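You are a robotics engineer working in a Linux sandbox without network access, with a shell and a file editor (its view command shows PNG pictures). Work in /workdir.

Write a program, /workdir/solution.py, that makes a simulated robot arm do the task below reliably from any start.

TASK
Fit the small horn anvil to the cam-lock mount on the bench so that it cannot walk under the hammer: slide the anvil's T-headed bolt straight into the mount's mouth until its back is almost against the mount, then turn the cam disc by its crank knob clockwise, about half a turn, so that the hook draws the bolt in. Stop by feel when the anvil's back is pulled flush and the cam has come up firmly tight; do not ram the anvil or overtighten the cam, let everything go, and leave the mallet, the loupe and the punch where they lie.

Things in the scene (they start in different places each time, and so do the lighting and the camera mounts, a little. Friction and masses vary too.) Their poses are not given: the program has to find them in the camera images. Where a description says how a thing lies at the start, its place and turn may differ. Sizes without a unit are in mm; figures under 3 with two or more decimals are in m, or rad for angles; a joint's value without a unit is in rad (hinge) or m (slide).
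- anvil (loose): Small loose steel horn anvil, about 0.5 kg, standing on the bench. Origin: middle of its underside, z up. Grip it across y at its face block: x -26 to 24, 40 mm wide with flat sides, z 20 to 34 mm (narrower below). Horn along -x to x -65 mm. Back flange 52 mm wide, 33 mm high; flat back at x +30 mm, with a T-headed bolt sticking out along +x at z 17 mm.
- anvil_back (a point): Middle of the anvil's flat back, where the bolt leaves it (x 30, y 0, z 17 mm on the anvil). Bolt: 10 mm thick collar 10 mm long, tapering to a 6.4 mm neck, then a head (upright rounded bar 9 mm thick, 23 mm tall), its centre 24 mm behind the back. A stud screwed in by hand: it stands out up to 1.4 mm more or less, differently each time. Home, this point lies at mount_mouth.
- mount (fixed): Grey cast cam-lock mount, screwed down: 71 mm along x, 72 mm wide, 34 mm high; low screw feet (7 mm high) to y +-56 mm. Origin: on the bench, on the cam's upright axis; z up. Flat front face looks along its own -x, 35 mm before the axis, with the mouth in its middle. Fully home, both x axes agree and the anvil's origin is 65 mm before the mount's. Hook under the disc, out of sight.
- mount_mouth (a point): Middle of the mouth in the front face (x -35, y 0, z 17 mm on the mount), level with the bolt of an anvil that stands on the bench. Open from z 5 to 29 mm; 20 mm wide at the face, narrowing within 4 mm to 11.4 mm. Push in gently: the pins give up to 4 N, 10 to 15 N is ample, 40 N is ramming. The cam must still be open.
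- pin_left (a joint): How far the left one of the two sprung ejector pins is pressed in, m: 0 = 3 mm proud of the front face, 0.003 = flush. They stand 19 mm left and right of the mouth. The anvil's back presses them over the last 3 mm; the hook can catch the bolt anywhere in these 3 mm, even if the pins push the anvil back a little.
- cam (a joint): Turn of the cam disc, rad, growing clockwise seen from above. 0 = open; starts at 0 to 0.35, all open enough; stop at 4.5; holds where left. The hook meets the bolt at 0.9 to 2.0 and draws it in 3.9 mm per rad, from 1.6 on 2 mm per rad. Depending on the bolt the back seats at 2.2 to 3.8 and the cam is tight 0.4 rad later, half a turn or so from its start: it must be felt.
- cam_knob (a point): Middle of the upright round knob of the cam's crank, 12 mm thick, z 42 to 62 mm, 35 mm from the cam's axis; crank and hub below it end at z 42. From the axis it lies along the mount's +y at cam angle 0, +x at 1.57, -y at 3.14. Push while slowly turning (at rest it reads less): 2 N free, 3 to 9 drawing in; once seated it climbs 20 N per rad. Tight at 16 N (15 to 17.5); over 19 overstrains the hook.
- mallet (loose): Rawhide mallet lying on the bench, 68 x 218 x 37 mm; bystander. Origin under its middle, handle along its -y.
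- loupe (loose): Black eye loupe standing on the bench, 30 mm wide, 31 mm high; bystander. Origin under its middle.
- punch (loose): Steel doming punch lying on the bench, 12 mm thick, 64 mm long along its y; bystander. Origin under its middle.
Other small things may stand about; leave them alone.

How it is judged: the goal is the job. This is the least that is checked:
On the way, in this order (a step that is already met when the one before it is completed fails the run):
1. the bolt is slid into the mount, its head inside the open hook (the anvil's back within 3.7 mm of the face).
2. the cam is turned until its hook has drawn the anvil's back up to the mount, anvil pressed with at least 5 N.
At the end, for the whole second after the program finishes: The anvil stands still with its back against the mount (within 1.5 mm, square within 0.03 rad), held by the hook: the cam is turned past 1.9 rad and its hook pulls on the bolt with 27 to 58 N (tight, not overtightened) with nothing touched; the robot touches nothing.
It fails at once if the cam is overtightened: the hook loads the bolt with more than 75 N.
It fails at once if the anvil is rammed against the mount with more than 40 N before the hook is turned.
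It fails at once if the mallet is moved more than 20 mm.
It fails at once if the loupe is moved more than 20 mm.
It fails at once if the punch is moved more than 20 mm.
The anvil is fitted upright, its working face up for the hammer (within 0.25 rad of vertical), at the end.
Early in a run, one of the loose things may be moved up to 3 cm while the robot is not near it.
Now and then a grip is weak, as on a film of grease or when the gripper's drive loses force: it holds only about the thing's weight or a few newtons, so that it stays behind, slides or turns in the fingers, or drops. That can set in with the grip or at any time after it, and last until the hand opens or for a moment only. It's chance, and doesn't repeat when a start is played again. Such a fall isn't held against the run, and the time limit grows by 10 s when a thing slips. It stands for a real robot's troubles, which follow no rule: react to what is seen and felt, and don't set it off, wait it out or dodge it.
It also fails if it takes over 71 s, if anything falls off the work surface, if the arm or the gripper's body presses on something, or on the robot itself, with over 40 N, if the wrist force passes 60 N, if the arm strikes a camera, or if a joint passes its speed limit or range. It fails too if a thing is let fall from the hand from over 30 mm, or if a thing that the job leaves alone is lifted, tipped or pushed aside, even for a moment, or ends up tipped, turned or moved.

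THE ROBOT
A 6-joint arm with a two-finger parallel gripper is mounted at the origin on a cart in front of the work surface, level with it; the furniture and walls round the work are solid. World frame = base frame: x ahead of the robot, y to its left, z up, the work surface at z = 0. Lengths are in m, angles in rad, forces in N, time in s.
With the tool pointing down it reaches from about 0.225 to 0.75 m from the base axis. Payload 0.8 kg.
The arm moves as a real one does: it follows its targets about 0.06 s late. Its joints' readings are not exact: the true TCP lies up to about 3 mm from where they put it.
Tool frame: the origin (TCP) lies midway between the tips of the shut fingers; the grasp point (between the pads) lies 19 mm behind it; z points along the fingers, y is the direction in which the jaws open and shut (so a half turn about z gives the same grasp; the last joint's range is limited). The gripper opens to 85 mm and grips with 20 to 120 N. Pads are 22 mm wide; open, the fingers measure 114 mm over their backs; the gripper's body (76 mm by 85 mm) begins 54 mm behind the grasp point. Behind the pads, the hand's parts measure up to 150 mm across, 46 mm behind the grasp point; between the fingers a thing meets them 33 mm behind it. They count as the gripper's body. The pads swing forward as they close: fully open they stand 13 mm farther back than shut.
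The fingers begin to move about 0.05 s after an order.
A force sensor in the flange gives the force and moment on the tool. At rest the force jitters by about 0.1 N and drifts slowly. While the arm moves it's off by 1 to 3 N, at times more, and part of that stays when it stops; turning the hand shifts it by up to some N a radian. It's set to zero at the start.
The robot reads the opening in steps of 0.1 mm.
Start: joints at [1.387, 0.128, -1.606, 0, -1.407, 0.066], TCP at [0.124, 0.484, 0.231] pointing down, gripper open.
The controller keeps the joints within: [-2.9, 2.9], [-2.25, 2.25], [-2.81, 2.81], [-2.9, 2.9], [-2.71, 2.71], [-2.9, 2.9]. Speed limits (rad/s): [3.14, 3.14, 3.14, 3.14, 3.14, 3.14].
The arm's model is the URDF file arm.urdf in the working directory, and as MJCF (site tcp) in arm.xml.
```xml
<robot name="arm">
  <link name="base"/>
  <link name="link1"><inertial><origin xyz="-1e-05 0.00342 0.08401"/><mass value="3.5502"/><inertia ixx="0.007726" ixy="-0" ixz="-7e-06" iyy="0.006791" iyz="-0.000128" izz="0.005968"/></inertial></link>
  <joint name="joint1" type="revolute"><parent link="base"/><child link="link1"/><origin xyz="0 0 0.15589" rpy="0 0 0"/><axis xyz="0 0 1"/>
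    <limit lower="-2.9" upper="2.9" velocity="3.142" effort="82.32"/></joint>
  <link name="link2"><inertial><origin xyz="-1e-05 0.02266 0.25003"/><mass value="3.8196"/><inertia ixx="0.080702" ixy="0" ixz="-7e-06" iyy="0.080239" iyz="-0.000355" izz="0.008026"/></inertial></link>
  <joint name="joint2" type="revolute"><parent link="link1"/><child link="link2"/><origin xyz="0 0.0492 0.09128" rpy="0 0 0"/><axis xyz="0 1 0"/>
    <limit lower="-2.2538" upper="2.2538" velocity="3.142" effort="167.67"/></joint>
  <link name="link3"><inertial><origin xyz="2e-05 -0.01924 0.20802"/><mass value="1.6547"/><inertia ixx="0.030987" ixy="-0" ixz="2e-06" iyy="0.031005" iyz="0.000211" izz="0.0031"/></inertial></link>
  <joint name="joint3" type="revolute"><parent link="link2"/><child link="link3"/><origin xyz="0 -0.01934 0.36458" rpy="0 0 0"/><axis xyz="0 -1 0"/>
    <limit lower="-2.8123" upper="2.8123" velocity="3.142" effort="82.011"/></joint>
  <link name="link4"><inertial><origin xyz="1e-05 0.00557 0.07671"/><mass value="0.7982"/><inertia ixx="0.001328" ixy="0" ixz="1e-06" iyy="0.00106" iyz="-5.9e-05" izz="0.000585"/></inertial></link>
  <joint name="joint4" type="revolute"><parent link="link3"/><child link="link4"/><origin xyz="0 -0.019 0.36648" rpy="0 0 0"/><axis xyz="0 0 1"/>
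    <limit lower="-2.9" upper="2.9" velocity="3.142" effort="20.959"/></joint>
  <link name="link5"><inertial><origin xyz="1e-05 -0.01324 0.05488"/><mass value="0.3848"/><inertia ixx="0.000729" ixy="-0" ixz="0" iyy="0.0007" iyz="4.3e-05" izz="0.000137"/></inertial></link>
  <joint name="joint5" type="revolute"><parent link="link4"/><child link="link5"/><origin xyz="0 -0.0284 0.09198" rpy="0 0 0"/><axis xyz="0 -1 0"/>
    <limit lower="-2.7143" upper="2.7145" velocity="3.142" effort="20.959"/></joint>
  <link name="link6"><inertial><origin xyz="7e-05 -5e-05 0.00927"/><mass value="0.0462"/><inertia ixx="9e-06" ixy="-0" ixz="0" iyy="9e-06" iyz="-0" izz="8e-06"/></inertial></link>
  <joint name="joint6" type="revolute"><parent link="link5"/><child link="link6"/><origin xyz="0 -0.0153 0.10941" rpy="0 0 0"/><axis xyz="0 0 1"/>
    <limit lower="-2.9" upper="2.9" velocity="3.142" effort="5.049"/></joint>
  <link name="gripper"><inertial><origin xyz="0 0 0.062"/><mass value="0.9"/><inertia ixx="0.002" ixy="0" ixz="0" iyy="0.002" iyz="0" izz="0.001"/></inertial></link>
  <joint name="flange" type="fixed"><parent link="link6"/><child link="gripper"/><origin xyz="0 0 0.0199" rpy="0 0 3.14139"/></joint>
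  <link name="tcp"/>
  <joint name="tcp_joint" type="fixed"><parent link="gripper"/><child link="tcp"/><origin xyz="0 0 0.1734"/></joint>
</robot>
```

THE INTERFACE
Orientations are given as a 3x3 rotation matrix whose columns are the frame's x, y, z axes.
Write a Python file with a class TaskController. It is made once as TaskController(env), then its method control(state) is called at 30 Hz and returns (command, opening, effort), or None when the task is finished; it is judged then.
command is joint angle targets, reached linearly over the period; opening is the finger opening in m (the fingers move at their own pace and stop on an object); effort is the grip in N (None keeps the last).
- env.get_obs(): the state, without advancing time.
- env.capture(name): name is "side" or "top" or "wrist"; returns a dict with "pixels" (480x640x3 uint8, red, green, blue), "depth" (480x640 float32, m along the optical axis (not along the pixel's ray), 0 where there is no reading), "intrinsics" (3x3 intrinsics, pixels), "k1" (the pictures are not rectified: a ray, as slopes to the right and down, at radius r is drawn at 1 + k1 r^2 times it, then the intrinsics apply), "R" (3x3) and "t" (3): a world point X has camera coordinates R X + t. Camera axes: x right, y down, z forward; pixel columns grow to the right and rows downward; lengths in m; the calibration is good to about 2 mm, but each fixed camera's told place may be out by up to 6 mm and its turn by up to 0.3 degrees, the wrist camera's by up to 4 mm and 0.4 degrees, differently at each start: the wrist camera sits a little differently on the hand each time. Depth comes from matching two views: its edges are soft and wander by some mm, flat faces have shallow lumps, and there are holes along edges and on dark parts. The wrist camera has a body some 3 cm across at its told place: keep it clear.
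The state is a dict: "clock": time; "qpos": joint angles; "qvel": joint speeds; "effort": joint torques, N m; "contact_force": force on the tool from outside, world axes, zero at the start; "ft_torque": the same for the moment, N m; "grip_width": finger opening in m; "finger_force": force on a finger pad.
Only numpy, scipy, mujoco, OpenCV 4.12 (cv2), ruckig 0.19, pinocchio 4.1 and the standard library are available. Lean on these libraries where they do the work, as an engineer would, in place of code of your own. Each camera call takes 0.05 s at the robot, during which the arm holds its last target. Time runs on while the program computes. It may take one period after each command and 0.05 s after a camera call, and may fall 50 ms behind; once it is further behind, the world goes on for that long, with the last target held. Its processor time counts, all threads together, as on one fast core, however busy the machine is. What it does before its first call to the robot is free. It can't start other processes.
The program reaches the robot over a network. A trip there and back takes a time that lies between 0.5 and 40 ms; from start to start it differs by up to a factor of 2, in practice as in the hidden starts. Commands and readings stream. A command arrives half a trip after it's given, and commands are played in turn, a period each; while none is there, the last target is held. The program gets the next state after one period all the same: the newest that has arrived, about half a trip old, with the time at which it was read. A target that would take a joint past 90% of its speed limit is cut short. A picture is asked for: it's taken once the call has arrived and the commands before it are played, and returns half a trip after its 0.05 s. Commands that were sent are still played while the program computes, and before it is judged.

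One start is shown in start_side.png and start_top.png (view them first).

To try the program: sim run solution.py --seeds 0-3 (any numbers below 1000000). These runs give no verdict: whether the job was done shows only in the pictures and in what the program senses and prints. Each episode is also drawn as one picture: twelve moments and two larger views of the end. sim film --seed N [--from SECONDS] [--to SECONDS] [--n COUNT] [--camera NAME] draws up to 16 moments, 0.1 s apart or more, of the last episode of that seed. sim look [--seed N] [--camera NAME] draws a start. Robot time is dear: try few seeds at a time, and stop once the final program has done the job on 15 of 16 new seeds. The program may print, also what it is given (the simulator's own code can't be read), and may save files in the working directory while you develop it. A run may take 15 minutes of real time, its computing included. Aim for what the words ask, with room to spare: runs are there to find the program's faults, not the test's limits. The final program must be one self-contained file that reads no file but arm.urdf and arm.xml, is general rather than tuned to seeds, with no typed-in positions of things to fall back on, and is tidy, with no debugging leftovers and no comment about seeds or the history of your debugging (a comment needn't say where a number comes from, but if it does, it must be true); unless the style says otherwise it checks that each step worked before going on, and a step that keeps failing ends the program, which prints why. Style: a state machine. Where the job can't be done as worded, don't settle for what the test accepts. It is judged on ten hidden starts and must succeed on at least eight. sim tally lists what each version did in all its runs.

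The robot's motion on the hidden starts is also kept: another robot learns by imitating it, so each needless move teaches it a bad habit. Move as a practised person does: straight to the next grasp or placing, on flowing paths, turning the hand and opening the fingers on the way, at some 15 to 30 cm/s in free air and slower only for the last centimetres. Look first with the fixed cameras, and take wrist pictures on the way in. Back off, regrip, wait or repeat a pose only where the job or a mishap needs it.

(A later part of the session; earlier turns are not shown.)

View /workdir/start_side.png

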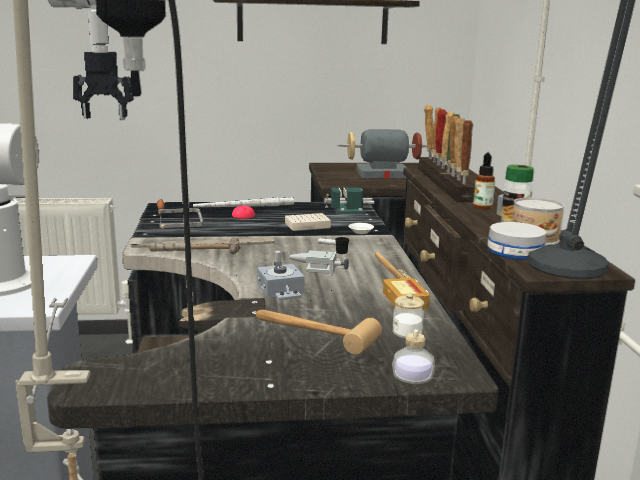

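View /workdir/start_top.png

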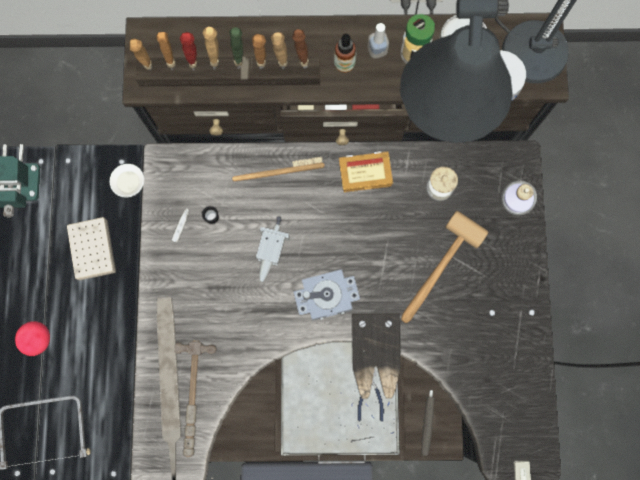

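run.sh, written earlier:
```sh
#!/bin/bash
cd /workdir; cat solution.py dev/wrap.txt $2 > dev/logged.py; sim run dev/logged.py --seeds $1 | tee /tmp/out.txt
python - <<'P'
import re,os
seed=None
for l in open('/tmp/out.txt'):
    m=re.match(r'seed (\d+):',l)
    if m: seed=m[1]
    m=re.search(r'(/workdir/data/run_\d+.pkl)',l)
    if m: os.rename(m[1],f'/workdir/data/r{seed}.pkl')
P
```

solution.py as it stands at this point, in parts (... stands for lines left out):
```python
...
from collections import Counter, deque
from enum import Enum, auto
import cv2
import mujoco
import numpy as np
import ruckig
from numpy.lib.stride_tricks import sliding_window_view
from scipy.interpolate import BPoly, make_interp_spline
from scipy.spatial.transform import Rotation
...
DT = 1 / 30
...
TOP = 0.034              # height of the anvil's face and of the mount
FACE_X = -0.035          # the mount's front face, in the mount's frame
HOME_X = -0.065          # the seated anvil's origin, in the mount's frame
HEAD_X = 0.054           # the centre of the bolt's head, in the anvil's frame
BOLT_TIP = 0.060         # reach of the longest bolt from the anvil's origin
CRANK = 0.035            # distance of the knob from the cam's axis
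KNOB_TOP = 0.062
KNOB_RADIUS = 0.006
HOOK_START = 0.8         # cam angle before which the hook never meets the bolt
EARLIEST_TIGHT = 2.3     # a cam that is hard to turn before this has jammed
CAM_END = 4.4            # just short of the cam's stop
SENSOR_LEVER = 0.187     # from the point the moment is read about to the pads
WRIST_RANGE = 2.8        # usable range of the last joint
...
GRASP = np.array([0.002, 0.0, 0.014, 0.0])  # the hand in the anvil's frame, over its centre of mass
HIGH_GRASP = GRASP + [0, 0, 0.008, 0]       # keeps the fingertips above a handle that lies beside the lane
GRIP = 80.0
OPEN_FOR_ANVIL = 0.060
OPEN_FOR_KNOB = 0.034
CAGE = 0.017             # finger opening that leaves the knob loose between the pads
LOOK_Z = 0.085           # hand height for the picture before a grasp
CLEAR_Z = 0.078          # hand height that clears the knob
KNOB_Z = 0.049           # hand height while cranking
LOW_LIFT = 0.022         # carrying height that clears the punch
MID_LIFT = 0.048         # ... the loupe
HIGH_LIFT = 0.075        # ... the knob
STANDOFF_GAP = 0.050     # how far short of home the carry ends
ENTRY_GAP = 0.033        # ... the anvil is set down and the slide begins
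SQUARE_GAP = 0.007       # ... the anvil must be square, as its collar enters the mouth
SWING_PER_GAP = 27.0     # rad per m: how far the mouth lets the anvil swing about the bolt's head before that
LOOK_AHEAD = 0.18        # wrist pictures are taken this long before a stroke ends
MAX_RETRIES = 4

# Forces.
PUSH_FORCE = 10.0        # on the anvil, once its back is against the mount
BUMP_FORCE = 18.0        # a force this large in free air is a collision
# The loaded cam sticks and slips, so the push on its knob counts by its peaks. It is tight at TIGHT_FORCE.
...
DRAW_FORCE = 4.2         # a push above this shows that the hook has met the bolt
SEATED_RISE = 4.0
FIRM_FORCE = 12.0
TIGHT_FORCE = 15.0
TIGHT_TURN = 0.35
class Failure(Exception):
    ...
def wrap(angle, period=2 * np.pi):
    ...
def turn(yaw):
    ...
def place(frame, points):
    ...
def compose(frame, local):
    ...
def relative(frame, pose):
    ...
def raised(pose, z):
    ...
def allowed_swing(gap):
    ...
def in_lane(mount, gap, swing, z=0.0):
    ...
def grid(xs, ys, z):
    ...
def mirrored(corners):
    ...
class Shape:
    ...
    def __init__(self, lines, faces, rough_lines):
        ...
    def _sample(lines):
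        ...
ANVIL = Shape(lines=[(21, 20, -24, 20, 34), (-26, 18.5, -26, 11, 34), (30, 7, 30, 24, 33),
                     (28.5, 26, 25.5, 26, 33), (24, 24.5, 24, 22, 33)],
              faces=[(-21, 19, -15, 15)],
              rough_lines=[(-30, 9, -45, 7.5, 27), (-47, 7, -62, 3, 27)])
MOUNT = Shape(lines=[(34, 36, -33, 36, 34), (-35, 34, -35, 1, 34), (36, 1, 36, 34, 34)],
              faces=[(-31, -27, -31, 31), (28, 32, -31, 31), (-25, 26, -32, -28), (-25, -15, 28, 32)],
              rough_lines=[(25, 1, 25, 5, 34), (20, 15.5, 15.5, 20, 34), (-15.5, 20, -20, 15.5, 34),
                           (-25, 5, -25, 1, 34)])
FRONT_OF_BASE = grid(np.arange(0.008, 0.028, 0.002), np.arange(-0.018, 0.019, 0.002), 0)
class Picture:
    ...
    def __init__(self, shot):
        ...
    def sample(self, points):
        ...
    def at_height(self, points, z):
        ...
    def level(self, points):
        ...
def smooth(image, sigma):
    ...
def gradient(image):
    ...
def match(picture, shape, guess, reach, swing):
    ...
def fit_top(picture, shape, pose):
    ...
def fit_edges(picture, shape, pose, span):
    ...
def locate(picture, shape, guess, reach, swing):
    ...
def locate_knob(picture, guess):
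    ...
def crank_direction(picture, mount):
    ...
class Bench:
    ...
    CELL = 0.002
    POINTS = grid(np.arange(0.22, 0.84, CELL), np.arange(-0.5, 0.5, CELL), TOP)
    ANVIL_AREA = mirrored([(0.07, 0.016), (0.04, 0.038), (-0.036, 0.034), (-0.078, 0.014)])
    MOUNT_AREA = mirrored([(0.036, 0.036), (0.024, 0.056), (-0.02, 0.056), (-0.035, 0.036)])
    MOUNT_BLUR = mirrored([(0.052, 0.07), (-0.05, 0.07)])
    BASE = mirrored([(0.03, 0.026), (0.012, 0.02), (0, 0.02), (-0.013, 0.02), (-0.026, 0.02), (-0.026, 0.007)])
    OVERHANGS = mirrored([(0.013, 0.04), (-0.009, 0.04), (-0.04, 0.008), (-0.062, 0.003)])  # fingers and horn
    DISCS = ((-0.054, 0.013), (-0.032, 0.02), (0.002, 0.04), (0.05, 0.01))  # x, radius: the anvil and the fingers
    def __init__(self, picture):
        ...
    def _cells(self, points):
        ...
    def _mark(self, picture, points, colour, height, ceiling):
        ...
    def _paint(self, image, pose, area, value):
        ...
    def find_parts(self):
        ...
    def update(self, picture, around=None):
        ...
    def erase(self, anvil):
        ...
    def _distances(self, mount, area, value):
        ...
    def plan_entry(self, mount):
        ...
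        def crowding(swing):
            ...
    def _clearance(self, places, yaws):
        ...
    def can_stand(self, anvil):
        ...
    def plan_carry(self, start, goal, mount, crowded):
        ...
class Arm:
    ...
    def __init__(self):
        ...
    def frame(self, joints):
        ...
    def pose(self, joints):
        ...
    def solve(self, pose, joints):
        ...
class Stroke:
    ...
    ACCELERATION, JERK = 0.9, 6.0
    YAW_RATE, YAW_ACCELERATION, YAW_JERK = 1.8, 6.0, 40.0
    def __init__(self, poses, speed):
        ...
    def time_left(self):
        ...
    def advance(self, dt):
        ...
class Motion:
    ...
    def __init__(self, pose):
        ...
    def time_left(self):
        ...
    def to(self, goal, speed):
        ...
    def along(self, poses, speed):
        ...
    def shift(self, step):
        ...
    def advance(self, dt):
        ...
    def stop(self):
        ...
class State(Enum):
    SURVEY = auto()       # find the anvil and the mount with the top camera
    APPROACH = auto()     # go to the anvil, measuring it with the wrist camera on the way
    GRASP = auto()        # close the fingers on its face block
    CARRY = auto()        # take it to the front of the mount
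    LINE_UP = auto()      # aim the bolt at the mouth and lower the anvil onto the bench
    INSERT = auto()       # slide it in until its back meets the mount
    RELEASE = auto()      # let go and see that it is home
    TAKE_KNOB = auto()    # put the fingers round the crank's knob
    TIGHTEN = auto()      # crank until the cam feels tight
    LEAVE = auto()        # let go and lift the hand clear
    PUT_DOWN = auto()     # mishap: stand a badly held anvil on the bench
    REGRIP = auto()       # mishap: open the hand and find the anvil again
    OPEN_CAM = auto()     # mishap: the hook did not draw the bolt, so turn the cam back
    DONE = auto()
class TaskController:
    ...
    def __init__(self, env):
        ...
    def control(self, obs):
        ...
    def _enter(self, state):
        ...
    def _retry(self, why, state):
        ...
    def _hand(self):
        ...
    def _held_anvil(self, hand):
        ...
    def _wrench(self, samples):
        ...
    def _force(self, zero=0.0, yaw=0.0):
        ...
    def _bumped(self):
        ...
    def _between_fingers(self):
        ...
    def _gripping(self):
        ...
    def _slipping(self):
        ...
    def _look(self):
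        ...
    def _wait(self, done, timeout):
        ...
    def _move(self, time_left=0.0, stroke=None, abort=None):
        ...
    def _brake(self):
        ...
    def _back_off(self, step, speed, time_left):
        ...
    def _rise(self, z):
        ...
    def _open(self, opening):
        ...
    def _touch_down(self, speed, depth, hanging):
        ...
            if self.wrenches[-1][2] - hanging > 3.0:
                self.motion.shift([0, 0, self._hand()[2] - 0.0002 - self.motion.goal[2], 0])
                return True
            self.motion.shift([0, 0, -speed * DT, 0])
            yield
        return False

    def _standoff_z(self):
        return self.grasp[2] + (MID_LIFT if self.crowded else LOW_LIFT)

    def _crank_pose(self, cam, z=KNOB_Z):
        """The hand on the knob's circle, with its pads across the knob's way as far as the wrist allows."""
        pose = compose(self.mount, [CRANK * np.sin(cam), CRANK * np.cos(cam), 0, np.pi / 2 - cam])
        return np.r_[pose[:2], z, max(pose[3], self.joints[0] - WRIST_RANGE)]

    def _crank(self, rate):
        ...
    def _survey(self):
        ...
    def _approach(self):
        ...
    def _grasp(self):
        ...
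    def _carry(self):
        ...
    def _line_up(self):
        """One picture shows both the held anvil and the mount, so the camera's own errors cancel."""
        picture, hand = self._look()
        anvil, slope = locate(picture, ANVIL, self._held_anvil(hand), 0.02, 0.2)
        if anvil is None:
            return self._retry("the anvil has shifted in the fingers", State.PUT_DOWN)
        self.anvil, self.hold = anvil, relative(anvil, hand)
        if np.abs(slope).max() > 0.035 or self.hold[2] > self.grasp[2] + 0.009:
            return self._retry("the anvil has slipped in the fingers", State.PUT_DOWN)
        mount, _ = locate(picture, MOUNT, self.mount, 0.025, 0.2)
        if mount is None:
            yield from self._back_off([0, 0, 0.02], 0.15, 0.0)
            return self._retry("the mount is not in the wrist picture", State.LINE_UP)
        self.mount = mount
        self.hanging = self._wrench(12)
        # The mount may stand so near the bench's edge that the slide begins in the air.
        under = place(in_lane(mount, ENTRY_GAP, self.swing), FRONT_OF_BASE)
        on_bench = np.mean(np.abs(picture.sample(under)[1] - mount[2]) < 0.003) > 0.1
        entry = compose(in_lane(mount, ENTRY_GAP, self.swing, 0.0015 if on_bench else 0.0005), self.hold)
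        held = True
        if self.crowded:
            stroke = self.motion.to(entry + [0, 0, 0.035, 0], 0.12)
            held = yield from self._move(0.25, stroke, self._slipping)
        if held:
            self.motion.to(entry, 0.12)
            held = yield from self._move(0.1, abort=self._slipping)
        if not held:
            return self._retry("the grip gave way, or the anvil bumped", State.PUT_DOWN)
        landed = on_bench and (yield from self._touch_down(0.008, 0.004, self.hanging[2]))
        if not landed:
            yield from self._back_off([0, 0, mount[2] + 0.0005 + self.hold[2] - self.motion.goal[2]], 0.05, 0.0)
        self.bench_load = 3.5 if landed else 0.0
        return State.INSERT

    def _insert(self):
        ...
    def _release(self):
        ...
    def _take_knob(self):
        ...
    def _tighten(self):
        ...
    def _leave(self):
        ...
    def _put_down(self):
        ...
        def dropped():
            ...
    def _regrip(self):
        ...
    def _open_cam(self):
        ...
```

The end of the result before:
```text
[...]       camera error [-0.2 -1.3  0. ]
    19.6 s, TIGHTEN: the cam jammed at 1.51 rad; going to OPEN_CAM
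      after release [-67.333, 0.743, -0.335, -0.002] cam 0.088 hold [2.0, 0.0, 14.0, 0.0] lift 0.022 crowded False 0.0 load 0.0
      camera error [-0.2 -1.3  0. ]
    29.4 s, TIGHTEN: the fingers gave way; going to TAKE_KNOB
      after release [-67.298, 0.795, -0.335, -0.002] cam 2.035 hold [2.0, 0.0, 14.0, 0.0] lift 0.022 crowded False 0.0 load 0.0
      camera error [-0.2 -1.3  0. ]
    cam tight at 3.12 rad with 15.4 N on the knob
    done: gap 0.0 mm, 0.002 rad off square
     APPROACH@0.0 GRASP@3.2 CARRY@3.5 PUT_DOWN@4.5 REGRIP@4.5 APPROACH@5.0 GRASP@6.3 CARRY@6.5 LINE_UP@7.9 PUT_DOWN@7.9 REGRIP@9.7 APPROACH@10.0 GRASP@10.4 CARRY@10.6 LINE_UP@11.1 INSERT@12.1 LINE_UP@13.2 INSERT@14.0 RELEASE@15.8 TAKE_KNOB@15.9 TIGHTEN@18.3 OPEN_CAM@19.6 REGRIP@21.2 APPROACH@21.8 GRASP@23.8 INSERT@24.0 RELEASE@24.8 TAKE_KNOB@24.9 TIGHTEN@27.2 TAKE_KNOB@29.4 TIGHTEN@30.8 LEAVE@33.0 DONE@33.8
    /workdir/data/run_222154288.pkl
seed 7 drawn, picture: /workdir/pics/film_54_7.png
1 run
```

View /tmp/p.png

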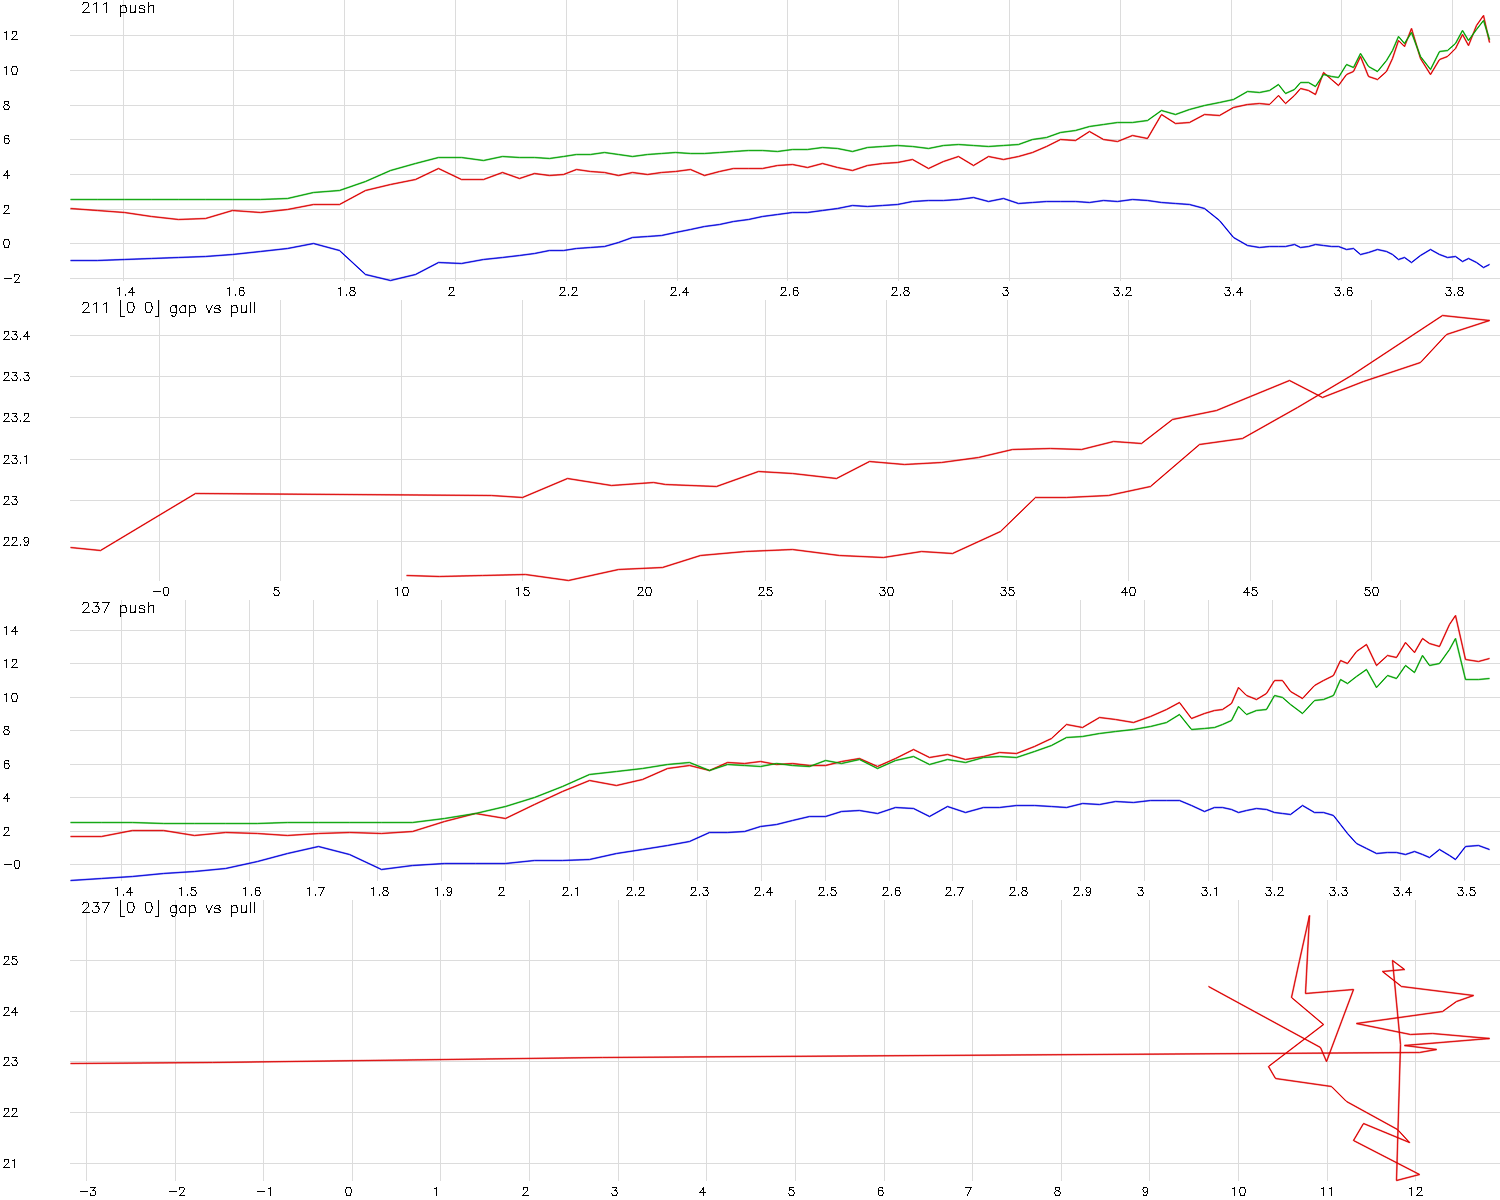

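```bash
cd /workdir/dev && cat > ob.py <<'P'
import sys,pickle,os; sys.path.insert(0,'..'); os.chdir('..')
import numpy as np, solution as S
for s in sys.argv[1:]:
    log,shots=pickle.load(open(f'data/r{s}.pkl','rb'))
    for st,n,t,c in shots:
        if st=='LINE_UP':
            l=[l for l in log if l['clock']>t+.15][0]; m=l['mount']; p=S.Picture(c)
            under=S.place(S.in_lane(m,S.ENTRY_GAP,0),S.FRONT_OF_BASE); h=p.sample(under)[1]-m[2]
            print(s,round(t,1),m.round(3),np.mean(np.abs(h)<.003).round(2),np.nanpercentile(h,[5,25,50,75,95]).round(4), np.isnan(h).mean())
    if s=='7':
        for l in log:
            if 13.2<l['clock']<14.4 or 11.6<l['clock']<12.2: print(round(l['clock'],2),l['state'],l['pose'][2].round(4),l['contact_force'].round(1),None if l['hang'] is None else l['hang'][2].round(1))
P
python ob.py 7 211 237 207 0 2 3 4 5 6 8 11 14 17 22 23 277 290
```

```text
Traceback (most recent call last):
  File "/workdir/dev/ob.py", line 2, in <module>
    import numpy as np, solution as S
ModuleNotFoundError: No module named 'solution'
```

```bash
cd /workdir/dev && sed -i "s#sys.path.insert(0,'..')#sys.path.insert(0,'/workdir')#" ob.py && python ob.py 7 211 237 207 0 2 3 4 5 6 8 11 14 17 22 23 277 290
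```

```text
7 7.9 [ 0.593 -0.013  0.     0.331] 0.6 [0.0009 0.0017 0.0024 0.0382 0.0495] 0.04736842105263158
7 11.1 [ 0.596 -0.011  0.002  0.297] 0.63 [-0.0011 -0.0004  0.0003  0.0382  0.0493] 0.02631578947368421
7 13.2 [ 0.596 -0.011  0.002  0.298] 0.06 [0.0012 0.0366 0.0447 0.0535 0.0557] 0.0
11.62 LINE_UP 0.0166 [ 0.8 -2.2 -4.1] -4.8
11.66 LINE_UP 0.0161 [ 0.5 -1.9 -4.9] -4.8
11.69 LINE_UP 0.0158 [ 0.1 -2.1 -5. ] -4.8
11.72 LINE_UP 0.0155 [-0.  -2.8 -5.4] -4.8
11.76 LINE_UP 0.0153 [ 0.1 -2.4 -4.3] -4.8
11.79 LINE_UP 0.015 [ 0.1 -2.5 -4.7] -4.8
11.82 LINE_UP 0.0147 [-0.4 -2.2 -4.9] -4.8
11.86 LINE_UP 0.0145 [-0.3 -1.9 -4.2] -4.8
11.89 LINE_UP 0.0142 [-0.8 -1.9 -5. ] -4.8
11.93 LINE_UP 0.0139 [ 0.1 -2.2 -4.6] -4.8
11.96 LINE_UP 0.0137 [-0.4 -2.2 -4.5] -4.8
11.99 LINE_UP 0.0134 [ 0.1 -2.  -4.8] -4.8
12.03 LINE_UP 0.0131 [ 0.3 -2.  -3.6] -4.8
12.06 INSERT 0.0144 [-1.1 -1.6 -1.1] -4.8
12.09 INSERT 0.0144 [-1.3 -1.6  0.4] -4.8
12.12 INSERT 0.0144 [-1.4 -1.9  0.3] -4.8
12.16 INSERT 0.0144 [-0.4 -1.9 -1.8] -4.8
12.19 INSERT 0.0144 [-1.3 -2.4 -2. ] -4.8
13.28 LINE_UP 0.0357 [ 0.5 -2.5 -4.7] -4.5
13.32 LINE_UP 0.0351 [ 0.5 -2.7 -4.4] -4.5
13.35 LINE_UP 0.0339 [ 0.1 -2.2 -4.5] -4.5
13.38 LINE_UP 0.0321 [ 0.2 -2.6 -4.4] -4.5
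13.42 LINE_UP 0.0298 [ 0.2 -3.  -3.9] -4.5
13.45 LINE_UP 0.0271 [ 0.3 -3.  -3.1] -4.5
13.48 LINE_UP 0.0244 [ 0.3 -2.9 -3.9] -4.5
13.52 LINE_UP 0.0217 [-0.3 -3.2 -3.8] -4.5
13.55 LINE_UP 0.0194 [ 0.2 -3.1 -4.8] -4.5
13.58 LINE_UP 0.0175 [ 0.4 -3.1 -4.7] -4.5
13.62 LINE_UP 0.0163 [ 0.  -1.8 -5. ] -4.5
13.65 LINE_UP 0.0156 [-0.8 -2.8 -5. ] -4.5
13.68 LINE_UP 0.0154 [-0.5 -2.4 -5.9] -4.5
13.72 LINE_UP 0.0153 [-1.  -2.1 -6.2] -4.5
13.75 LINE_UP 0.0153 [-3.5 -4.4  1.5] -4.5
13.78 LINE_UP 0.0153 [-2.7 -3.8  1.4] -4.5
13.82 LINE_UP 0.0153 [-2.5 -3.6  1.5] -4.5
13.85 LINE_UP 0.0153 [-1.9 -3.4 -0.3] -4.5
13.88 LINE_UP 0.0153 [-1.8 -3.4 -0.9] -4.5
13.92 LINE_UP 0.0153 [-1.4 -3.1 -1.8] -4.5
13.95 LINE_UP 0.0153 [-1.8 -2.8 -2.3] -4.5
13.98 LINE_UP 0.0153 [-0.9 -2.4 -3. ] -4.5
14.02 INSERT 0.0153 [-0.5 -2.7 -3.6] -4.5
14.05 INSERT 0.0153 [-0.1 -2.4 -4. ] -4.5
14.08 INSERT 0.0153 [-0.2 -2.3 -5.3] -4.5
14.12 INSERT 0.0153 [-0.7 -2.3 -4.9] -4.5
14.15 INSERT 0.0153 [-0.9 -3.  -4.5] -4.5
14.18 INSERT 0.0153 [-1.1 -3.3 -4. ] -4.5
14.22 INSERT 0.0153 [-1.5 -2.7 -4. ] -4.5
14.25 INSERT 0.0153 [-0.7 -2.9 -4.1] -4.5
14.28 INSERT 0.0154 [-0.8 -2.  -4.1] -4.5
14.32 INSERT 0.0154 [-0.7 -2.4 -4.3] -4.5
14.35 INSERT 0.0153 [-0.  -3.  -4.8] -4.5
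14.38 INSERT 0.0153 [-0.4 -2.5 -5.3] -4.5
211 5.8 [ 0.528 -0.019  0.001  0.213] 0.17 [-0.2062 -0.2051 -0.0118  0.0381  0.0511] 0.11578947368421053
237 5.6 [ 0.523 -0.     0.002  0.205] 0.28 [-0.2065 -0.2003 -0.0012  0.0382  0.049 ] 0.09473684210526316
207 6.0 [ 0.487 -0.01   0.002  0.049] 0.0 [-0.2062 -0.2052 -0.2044  0.0181  0.0507] 0.07368421052631578
0 6.0 [ 0.512  0.073  0.002 -0.179] 0.59 [-0.0013 -0.0005  0.0005  0.0484  0.0543] 0.02631578947368421
2 5.0 [0.638 0.023 0.001 0.133] 0.28 [-0.001   0.0002  0.0345  0.0429  0.045 ] 0.02631578947368421
3 4.8 [ 0.648 -0.013  0.003 -0.246] 0.55 [-0.0012 -0.0004  0.0005  0.0402  0.0442] 0.02631578947368421
4 7.8 [ 0.634 -0.107 -0.    -0.288] 0.67 [-0.0008 -0.0003  0.0004  0.0337  0.0495] 0.010526315789473684
5 5.6 [ 0.656 -0.026 -0.     0.276] 0.68 [-0.0014 -0.0007 -0.0002  0.0301  0.0585] 0.02631578947368421
6 5.6 [ 0.652 -0.123  0.004 -0.208] 0.69 [-0.0015 -0.0007 -0.0001  0.0326  0.0469] 0.02631578947368421
8 5.3 [ 0.554 -0.078  0.002  0.201] 0.61 [-0.0031 -0.0015 -0.0004  0.0344  0.0503] 0.015789473684210527
11 5.6 [ 0.533 -0.065  0.001  0.215] 0.32 [-0.2048 -0.1836 -0.0005  0.0328  0.0502] 0.11578947368421053
14 5.0 [ 0.629 -0.058  0.002  0.254] 0.67 [-0.0016 -0.001  -0.0001  0.0321  0.0444] 0.005263157894736842
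17 4.7 [ 0.534 -0.099  0.004 -0.011] 0.21 [-0.2054 -0.0188 -0.0033  0.0004  0.0494] 0.07368421052631578
22 4.8 [ 0.548 -0.12   0.001  0.023] 0.51 [-0.004  -0.0027 -0.0018  0.0316  0.0494] 0.015789473684210527
23 5.3 [ 0.631 -0.096  0.005 -0.072] 0.68 [-0.0014 -0.0007  0.0001  0.0291  0.0455] 0.021052631578947368
277 5.8 [ 0.534 -0.114  0.001  0.084] 0.42 [-0.004  -0.0029 -0.0018  0.0351  0.0448] 0.06842105263157895
290 4.8 [ 0.544 -0.012  0.002 -0.258] 0.7 [-0.0016 -0.0008 -0.0002  0.008   0.0503] 0.03684210526315789
```

```bash
cd /workdir && python - <<'P'
s=open('solution.py').read()
old="""        under = place(in_lane(mount, ENTRY_GAP, self.swing), FRONT_OF_BASE)
        on_bench = np.mean(np.abs(picture.sample(under)[1] - mount[2]) < 0.003) > 0.1
"""
new="""        floor = picture.sample(place(in_lane(mount, ENTRY_GAP, self.swing), FRONT_OF_BASE))[1] - mount[2]
        on_bench = np.sum(np.abs(floor) < 0.003) >= 0.2 * np.sum(floor < -0.012)
"""
assert s.count(old)==1; s=s.replace(old,new)
old=s[s.index("LOW_LIFT = 0.022"):s.index("LOOK_AHEAD = 0.18")]
new="""LOW_LIFT = 0.022         # carrying height that clears the punch
MID_LIFT = 0.048         # carrying height that clears the loupe and the mallet
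HIGH_LIFT = 0.075        # carrying height that clears the knob
STANDOFF_GAP = 0.050     # distance from home at which the carry ends
ENTRY_GAP = 0.033        # distance from home at which the anvil is set down and the slide begins
SQUARE_GAP = 0.007       # distance from home by which the anvil must be square, as its collar enters the mouth
SWING_PER_GAP = 27.0     # rad per m: how far the mouth lets the anvil swing about the bolt's head before that
"""
s=s.replace(old,new)
old="""    def _standoff_z(self):
        return self.grasp[2]"""
new="""    def _standoff_z(self):
        \"\"\"Hand height from which the held anvil is lined up with the mouth.\"\"\"
        return self.grasp[2]"""
assert s.count(old)==1; s=s.replace(old,new)
open('solution.py','w').write(s)
P
awk 'length>120' solution.py; python -m pyflakes solution.py 2>&1 | head; wc -l solution.py; cp solution.py dev/v2.py; sim run solution.py --seeds 400-407
```

```text
1014 solution.py
seed 400: ran (15.93 s)
  peaks (forces smoothed over 0.04 s; joint_speed as a share of its limit): {'wrist_N': 15.59, 'joint_speed': 0.54}
  printed:
    cam tight at 3.22 rad with 13.8 N on the knob
    done: gap 0.9 mm, 0.005 rad off square
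seed 401: ran (16.65 s)
  peaks (forces smoothed over 0.04 s; joint_speed as a share of its limit): {'wrist_N': 16.38, 'joint_speed': 0.52}
  printed:
    cam tight at 3.14 rad with 12.3 N on the knob
    done: gap 0.3 mm, 0.001 rad off square
seed 402: ran (16.35 s)
  peaks (forces smoothed over 0.04 s; joint_speed as a share of its limit): {'wrist_N': 17.41, 'joint_speed': 0.54}
  printed:
    cam tight at 3.51 rad with 15.5 N on the knob
    done: gap 0.4 mm, 0.001 rad off square
seed 403: ran (16.75 s)
  peaks (forces smoothed over 0.04 s; joint_speed as a share of its limit): {'wrist_N': 20.1, 'joint_speed': 0.53}
  printed:
    cam tight at 3.20 rad with 15.4 N on the knob
    done: gap 0.0 mm, 0.000 rad off square
seed 404: ran (15.95 s)
  peaks (forces smoothed over 0.04 s; joint_speed as a share of its limit): {'wrist_N': 18.76, 'joint_speed': 0.53}
  printed:
    cam tight at 2.98 rad with 13.8 N on the knob
    done: gap 0.6 mm, 0.002 rad off square
seed 405: ran (17.98 s)
  peaks (forces smoothed over 0.04 s; joint_speed as a share of its limit): {'wrist_N': 16.86, 'joint_speed': 0.52}
  printed:
    cam tight at 2.79 rad with 14.5 N on the knob
    done: gap 0.5 mm, -0.009 rad off square
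seed 406: ran (16.44 s)
  peaks (forces smoothed over 0.04 s; joint_speed as a share of its limit): {'wrist_N': 20.35, 'joint_speed': 0.53}
  printed:
    cam tight at 3.37 rad with 15.5 N on the knob
    done: gap 0.3 mm, 0.003 rad off square
seed 407: ran (16.12 s)
  peaks (forces smoothed over 0.04 s; joint_speed as a share of its limit): {'wrist_N': 17.61, 'joint_speed': 0.52}
  printed:
    cam tight at 3.56 rad with 15.4 N on the knob
    done: gap 0.5 mm, 0.001 rad off square
seed 400 drawn, picture: /workdir/pics/film_62_400.png
seed 401 drawn, picture: /workdir/pics/film_62_401.png
seed 402 drawn, picture: /workdir/pics/film_62_402.png
seed 403 drawn, picture: /workdir/pics/film_62_403.png
seed 404 drawn, picture: /workdir/pics/film_62_404.png
seed 405 drawn, picture: /workdir/pics/film_62_405.png
seed 406 drawn, picture: /workdir/pics/film_62_406.png
seed 407 drawn, picture: /workdir/pics/film_62_407.png
8 run
```

```bash
cd /workdir && sim run solution.py --seeds 408-415; sim tally | tail -5
```

View /workdir/pics/film_62_405.png

```text
seed 408: ran (15.17 s, 0.06 s of it while the program computed)
  peaks (forces smoothed over 0.04 s; joint_speed as a share of its limit): {'wrist_N': 15.27, 'joint_speed': 0.55}
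  printed:
    cam tight at 3.17 rad with 13.6 N on the knob
    done: gap 0.1 mm, -0.001 rad off square
seed 409: ran (17.17 s)
  peaks (forces smoothed over 0.04 s; joint_speed as a share of its limit): {'wrist_N': 16.53, 'joint_speed': 0.52}
  printed:
    cam tight at 4.20 rad with 14.7 N on the knob
    done: gap 0.6 mm, 0.004 rad off square
seed 410: ran (17.17 s)
  peaks (forces smoothed over 0.04 s; joint_speed as a share of its limit): {'wrist_N': 16.76, 'joint_speed': 0.52}
  printed:
    cam tight at 3.89 rad with 13.7 N on the knob
    done: gap 0.6 mm, 0.001 rad off square
seed 411: ran (16.67 s)
  peaks (forces smoothed over 0.04 s; joint_speed as a share of its limit): {'wrist_N': 17.77, 'joint_speed': 0.51}
  printed:
    cam tight at 3.25 rad with 13.2 N on the knob
    done: gap 0.8 mm, 0.005 rad off square
seed 412: ran (16.47 s)
  peaks (forces smoothed over 0.04 s; joint_speed as a share of its limit): {'wrist_N': 17.46, 'joint_speed': 0.54}
  printed:
    cam tight at 3.60 rad with 15.7 N on the knob
    done: gap 0.6 mm, -0.002 rad off square
seed 413: ran (16.34 s)
  peaks (forces smoothed over 0.04 s; joint_speed as a share of its limit): {'wrist_N': 15.39, 'joint_speed': 0.51}
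  printed:
    cam tight at 3.78 rad with 14.5 N on the knob
    done: gap 0.7 mm, -0.001 rad off square
seed 414: ran (16.21 s)
  peaks (forces smoothed over 0.04 s; joint_speed as a share of its limit): {'wrist_N': 14.77, 'joint_speed': 0.54}
  printed:
    cam tight at 3.53 rad with 12.2 N on the knob
    done: gap 1.0 mm, 0.001 rad off square
seed 415: ran (15.57 s)
  peaks (forces smoothed over 0.04 s; joint_speed as a share of its limit): {'wrist_N': 17.33, 'joint_speed': 0.54}
  printed:
    cam tight at 3.22 rad with 14.8 N on the knob
    done: gap 0.0 mm, 0.002 rad off square
seed 408 drawn, picture: /workdir/pics/film_70_408.png
seed 409 drawn, picture: /workdir/pics/film_70_409.png
seed 410 drawn, picture: /workdir/pics/film_70_410.png
seed 411 drawn, picture: /workdir/pics/film_70_411.png
seed 412 drawn, picture: /workdir/pics/film_70_412.png
seed 413 drawn, picture: /workdir/pics/film_70_413.png
seed 414 drawn, picture: /workdir/pics/film_70_414.png
seed 415 drawn, picture: /workdir/pics/film_70_415.png
8 run
version 14, dev/logged.py: 7 runs, on seeds 101,103,207,211,237,317,326; peak wrist force 25 N, highest fall 1 mm, largest shift of a thing to be left alone 0 mm
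version 15, dev/logged.py: 1 runs, on seeds 207; peak wrist force 14 N, highest fall 1 mm, largest shift of a thing to be left alone 0 mm
version 16, dev/logged.py: 2 runs, on seeds 211,237; peak wrist force 55 N, highest fall 0 mm, largest shift of a thing to be left alone 0 mm
version 17, dev/logged.py: 1 runs, on seeds 7; peak wrist force 20 N, highest fall 13 mm, largest shift of a thing to be left alone 0 mm
version 18, solution.py as it stands: 16 runs, on seeds 400-415; peak wrist force 20 N, highest fall 0 mm, largest shift of a thing to be left alone 0 mm
```

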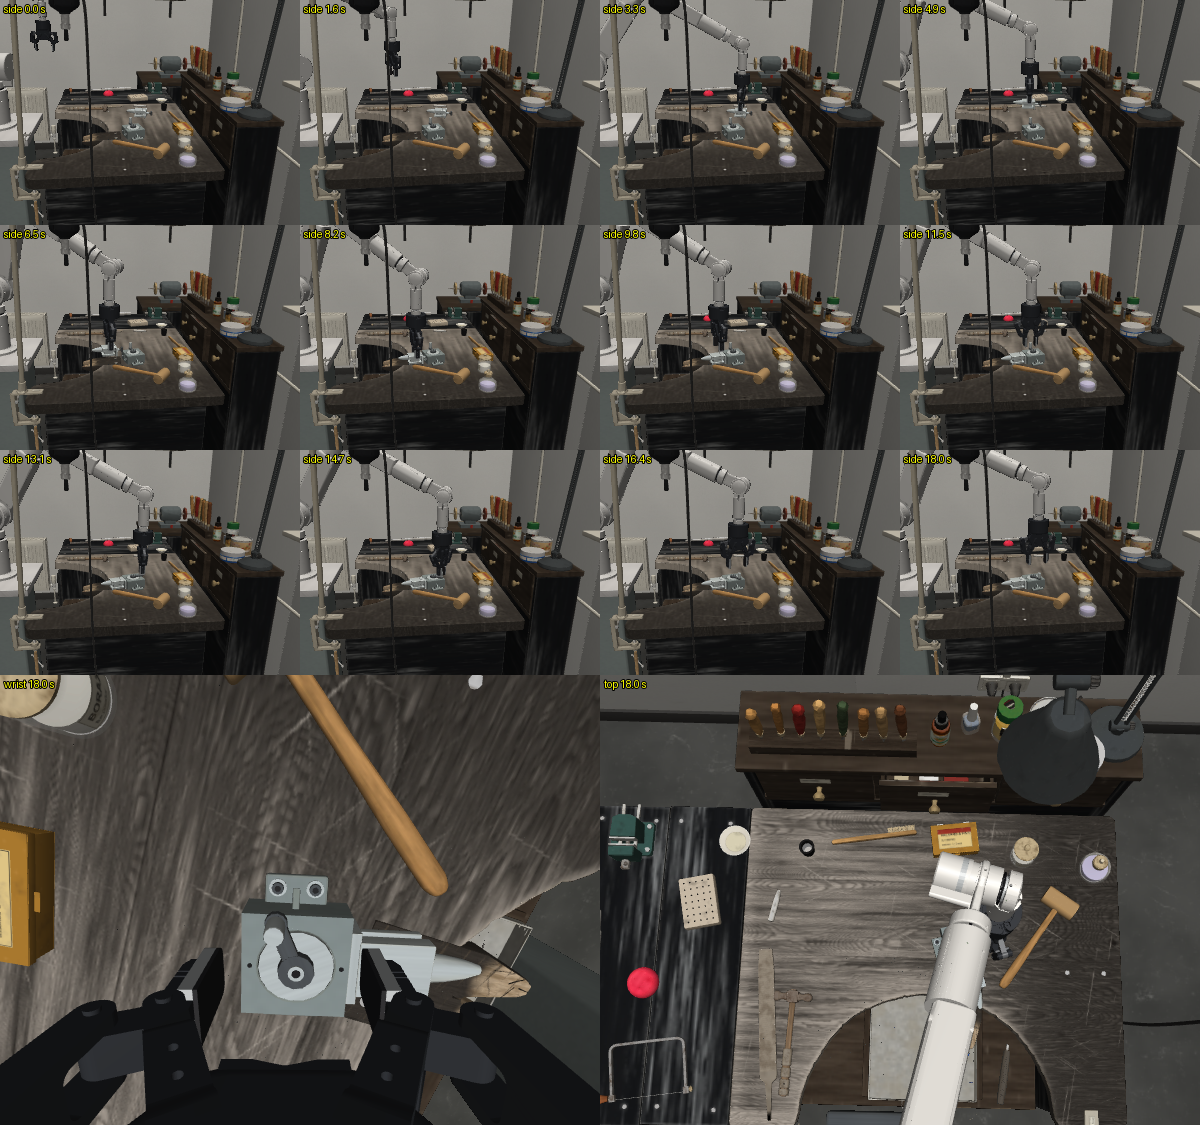

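```bash
cd /workdir && python - <<'P'
import cv2,glob,numpy as np
t=[]
for s in range(400,416):
    im=cv2.imread(glob.glob(f'pics/film_[67][20]_{s}.png')[0])[675:,:600][150:400,130:530].copy()
    cv2.putText(im,str(s),(5,20),0,.7,(0,255,255),2); t.append(im)
cv2.imwrite('/tmp/ends.png',np.vstack([np.hstack(t[i:i+4]) for i in range(0,16,4)]))
P
dev/run.sh 401,414 dev/pull.txt && cd dev && python pull3.py 401 414
```

View /tmp/ends.png

View /tmp/p.png

```text
seed 401: ran (31.9 s)
  peaks (forces smoothed over 0.04 s; joint_speed as a share of its limit): {'wrist_N': 54.37, 'joint_speed': 0.54}
  printed:
    4.0 s, CARRY: the grip gave way, or the anvil bumped; going to PUT_DOWN
      after release [-66.507, 1.024, -0.633, -0.003] cam 0.19 hold [1.528, -1.094, 10.605, -0.005] lift 0.022 crowded False 0.0 load 3.5
      camera error [-3.  -0.7  0. ]
    cam tight at 3.14 rad with 12.5 N on the knob
    done: gap 0.3 mm, -0.000 rad off square
     APPROACH@0.0 GRASP@3.4 CARRY@3.6 PUT_DOWN@4.0 REGRIP@4.0 APPROACH@4.4 GRASP@4.9 CARRY@5.1 LINE_UP@7.1 INSERT@8.1 RELEASE@10.5 TAKE_KNOB@10.7 TIGHTEN@12.9 LEAVE@16.3 DONE@30.5
    /workdir/data/run_702084954.pkl
seed 414: ran (29.57 s)
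  peaks (forces smoothed over 0.04 s; joint_speed as a share of its limit): {'wrist_N': 55.02, 'joint_speed': 0.54}
  printed:
      after release [-66.422, 0.402, -0.445, -0.002] cam 0.273 hold [1.843, -1.859, 11.503, -0.003] lift 0.022 crowded False 0.0 load 3.5
      camera error [-0.3 -1.3  0. ]
    cam tight at 3.53 rad with 12.2 N on the knob
    done: gap 1.0 mm, 0.001 rad off square
     APPROACH@0.0 GRASP@3.4 CARRY@3.7 LINE_UP@5.2 INSERT@6.1 RELEASE@7.9 TAKE_KNOB@8.0 TIGHTEN@10.2 LEAVE@14.1 DONE@28.1
    /workdir/data/run_859661412.pkl
seed 401 drawn, picture: /workdir/pics/film_72_401.png
seed 414 drawn, picture: /workdir/pics/film_72_414.png
2 run
401 weight -4.646386568411795
414 weight -6.169885753582832
```

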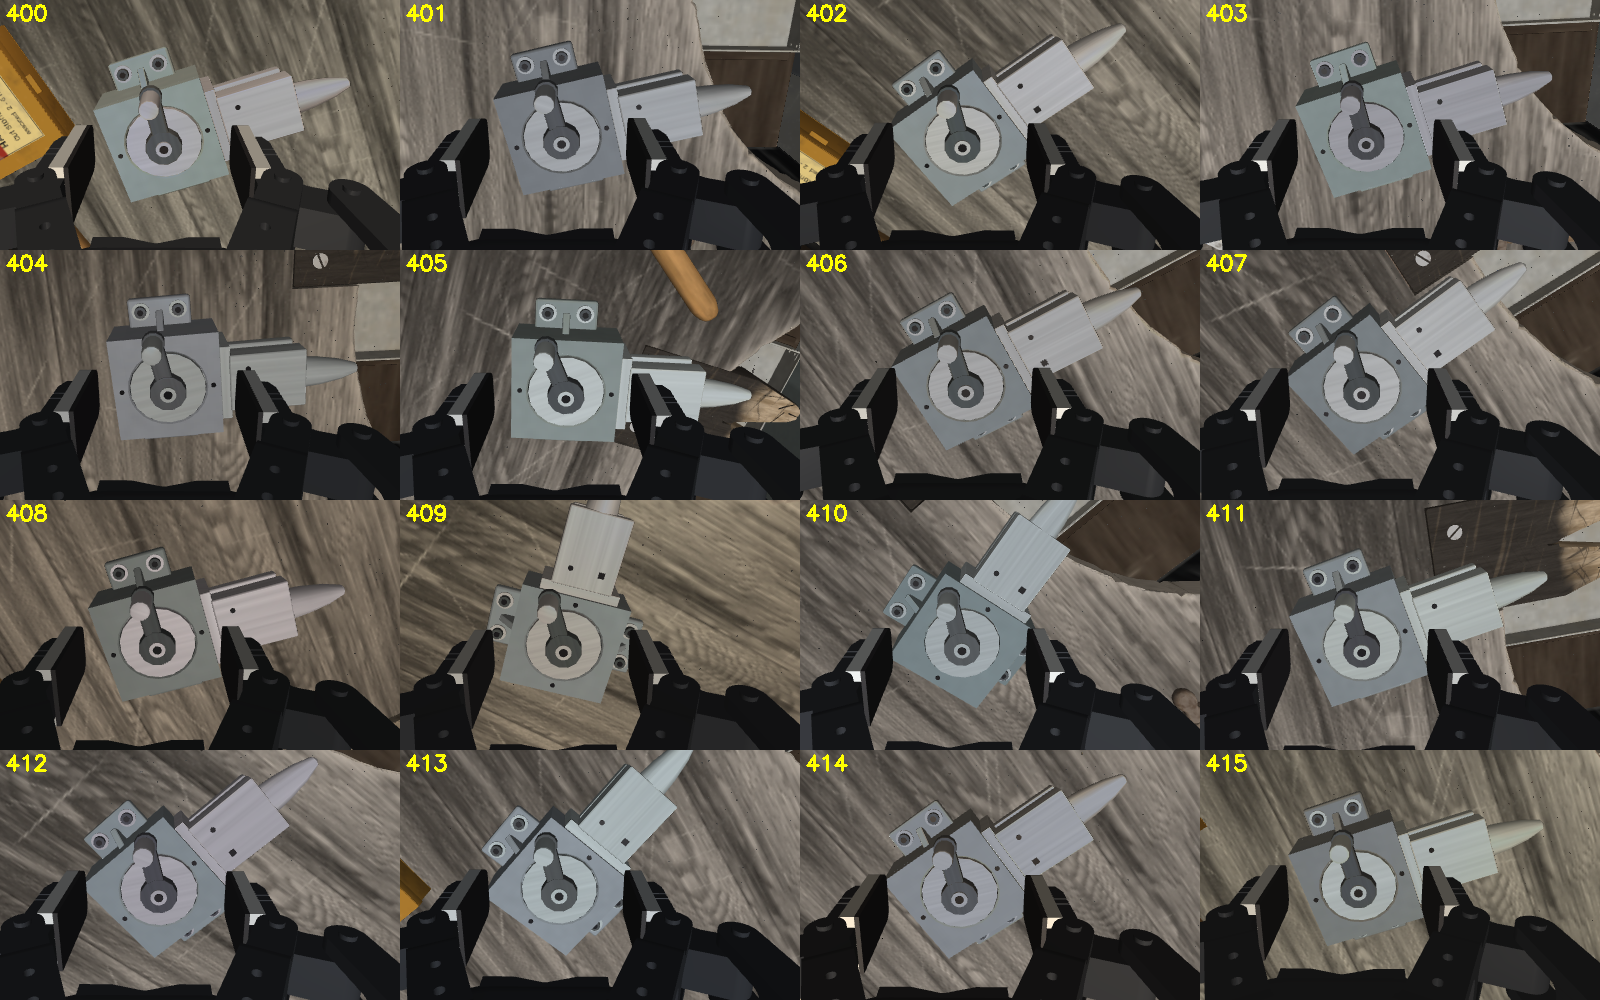

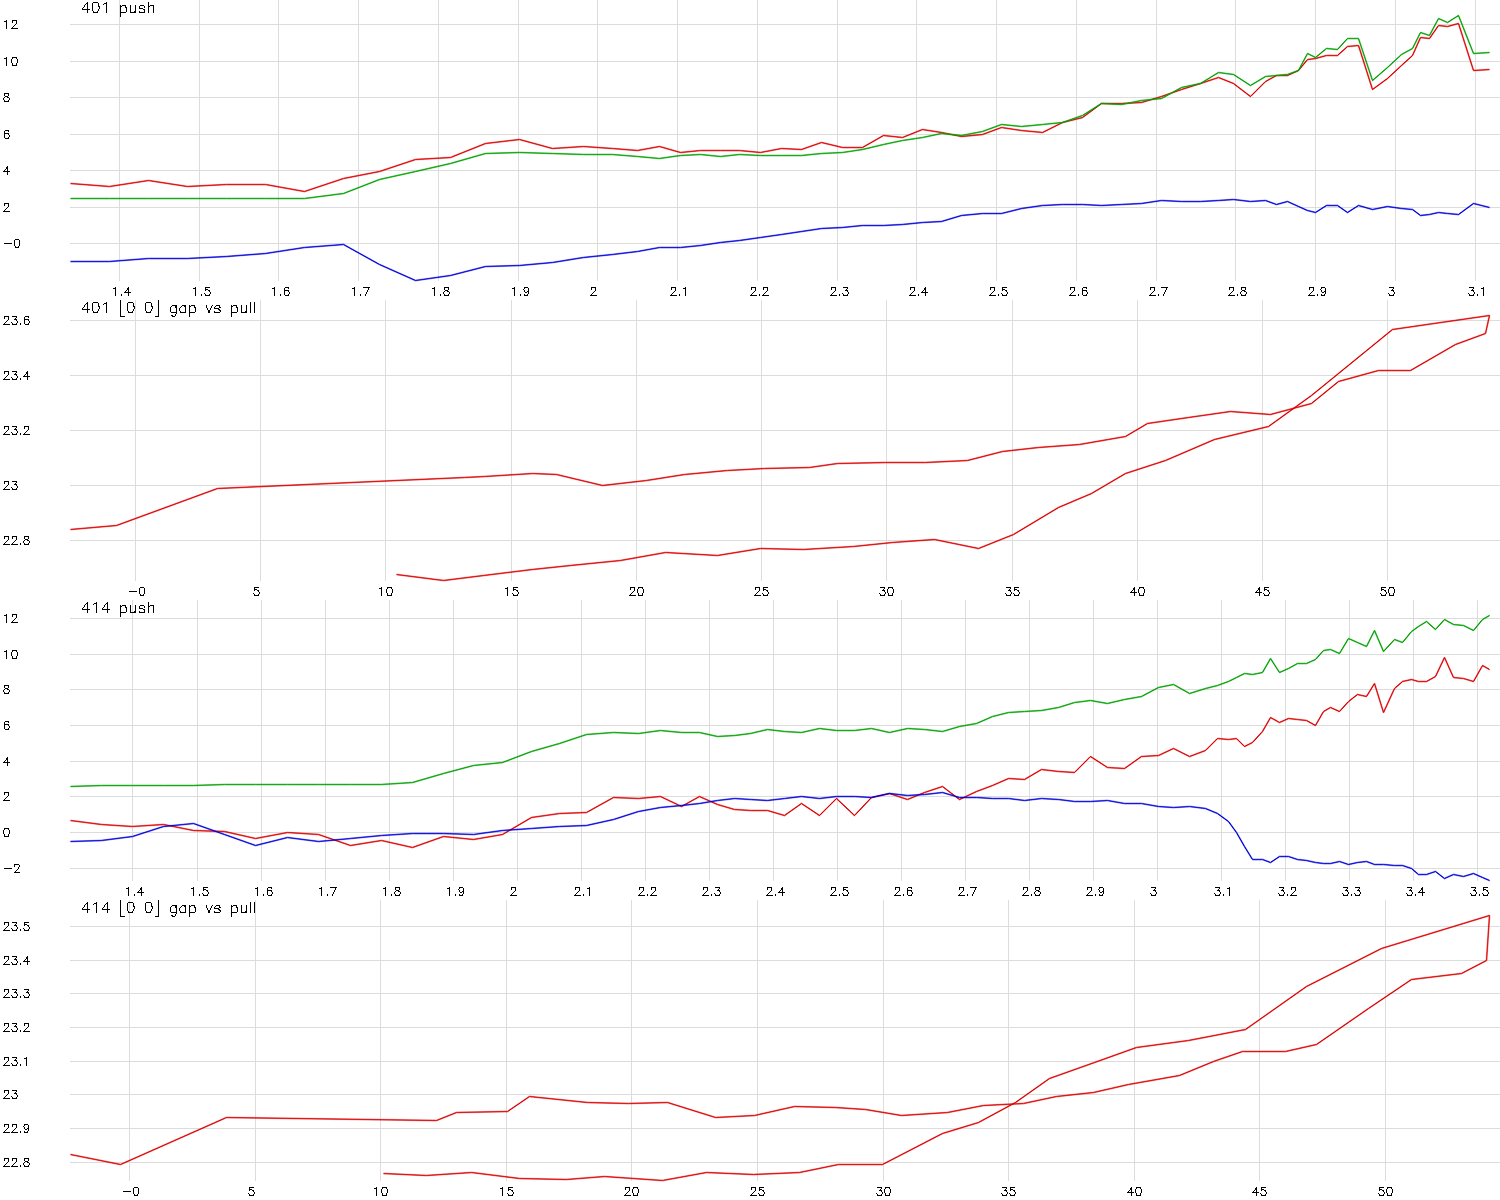

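```bash
cd /workdir && cmp solution.py dev/v2.py && echo unchanged; grep -n -i "seed\|debug\|pickle\|open(" solution.py | grep -v "_open(" ; sim tally | tail -3
```

```text
unchanged
version 17, dev/logged.py: 1 runs, on seeds 7; peak wrist force 20 N, highest fall 13 mm, largest shift of a thing to be left alone 0 mm
version 18, solution.py as it stands: 16 runs, on seeds 400-415; peak wrist force 20 N, highest fall 0 mm, largest shift of a thing to be left alone 0 mm
version 19, dev/logged.py: 2 runs, on seeds 401,414; peak wrist force 55 N, highest fall 0 mm, largest shift of a thing to be left alone 0 mm
```

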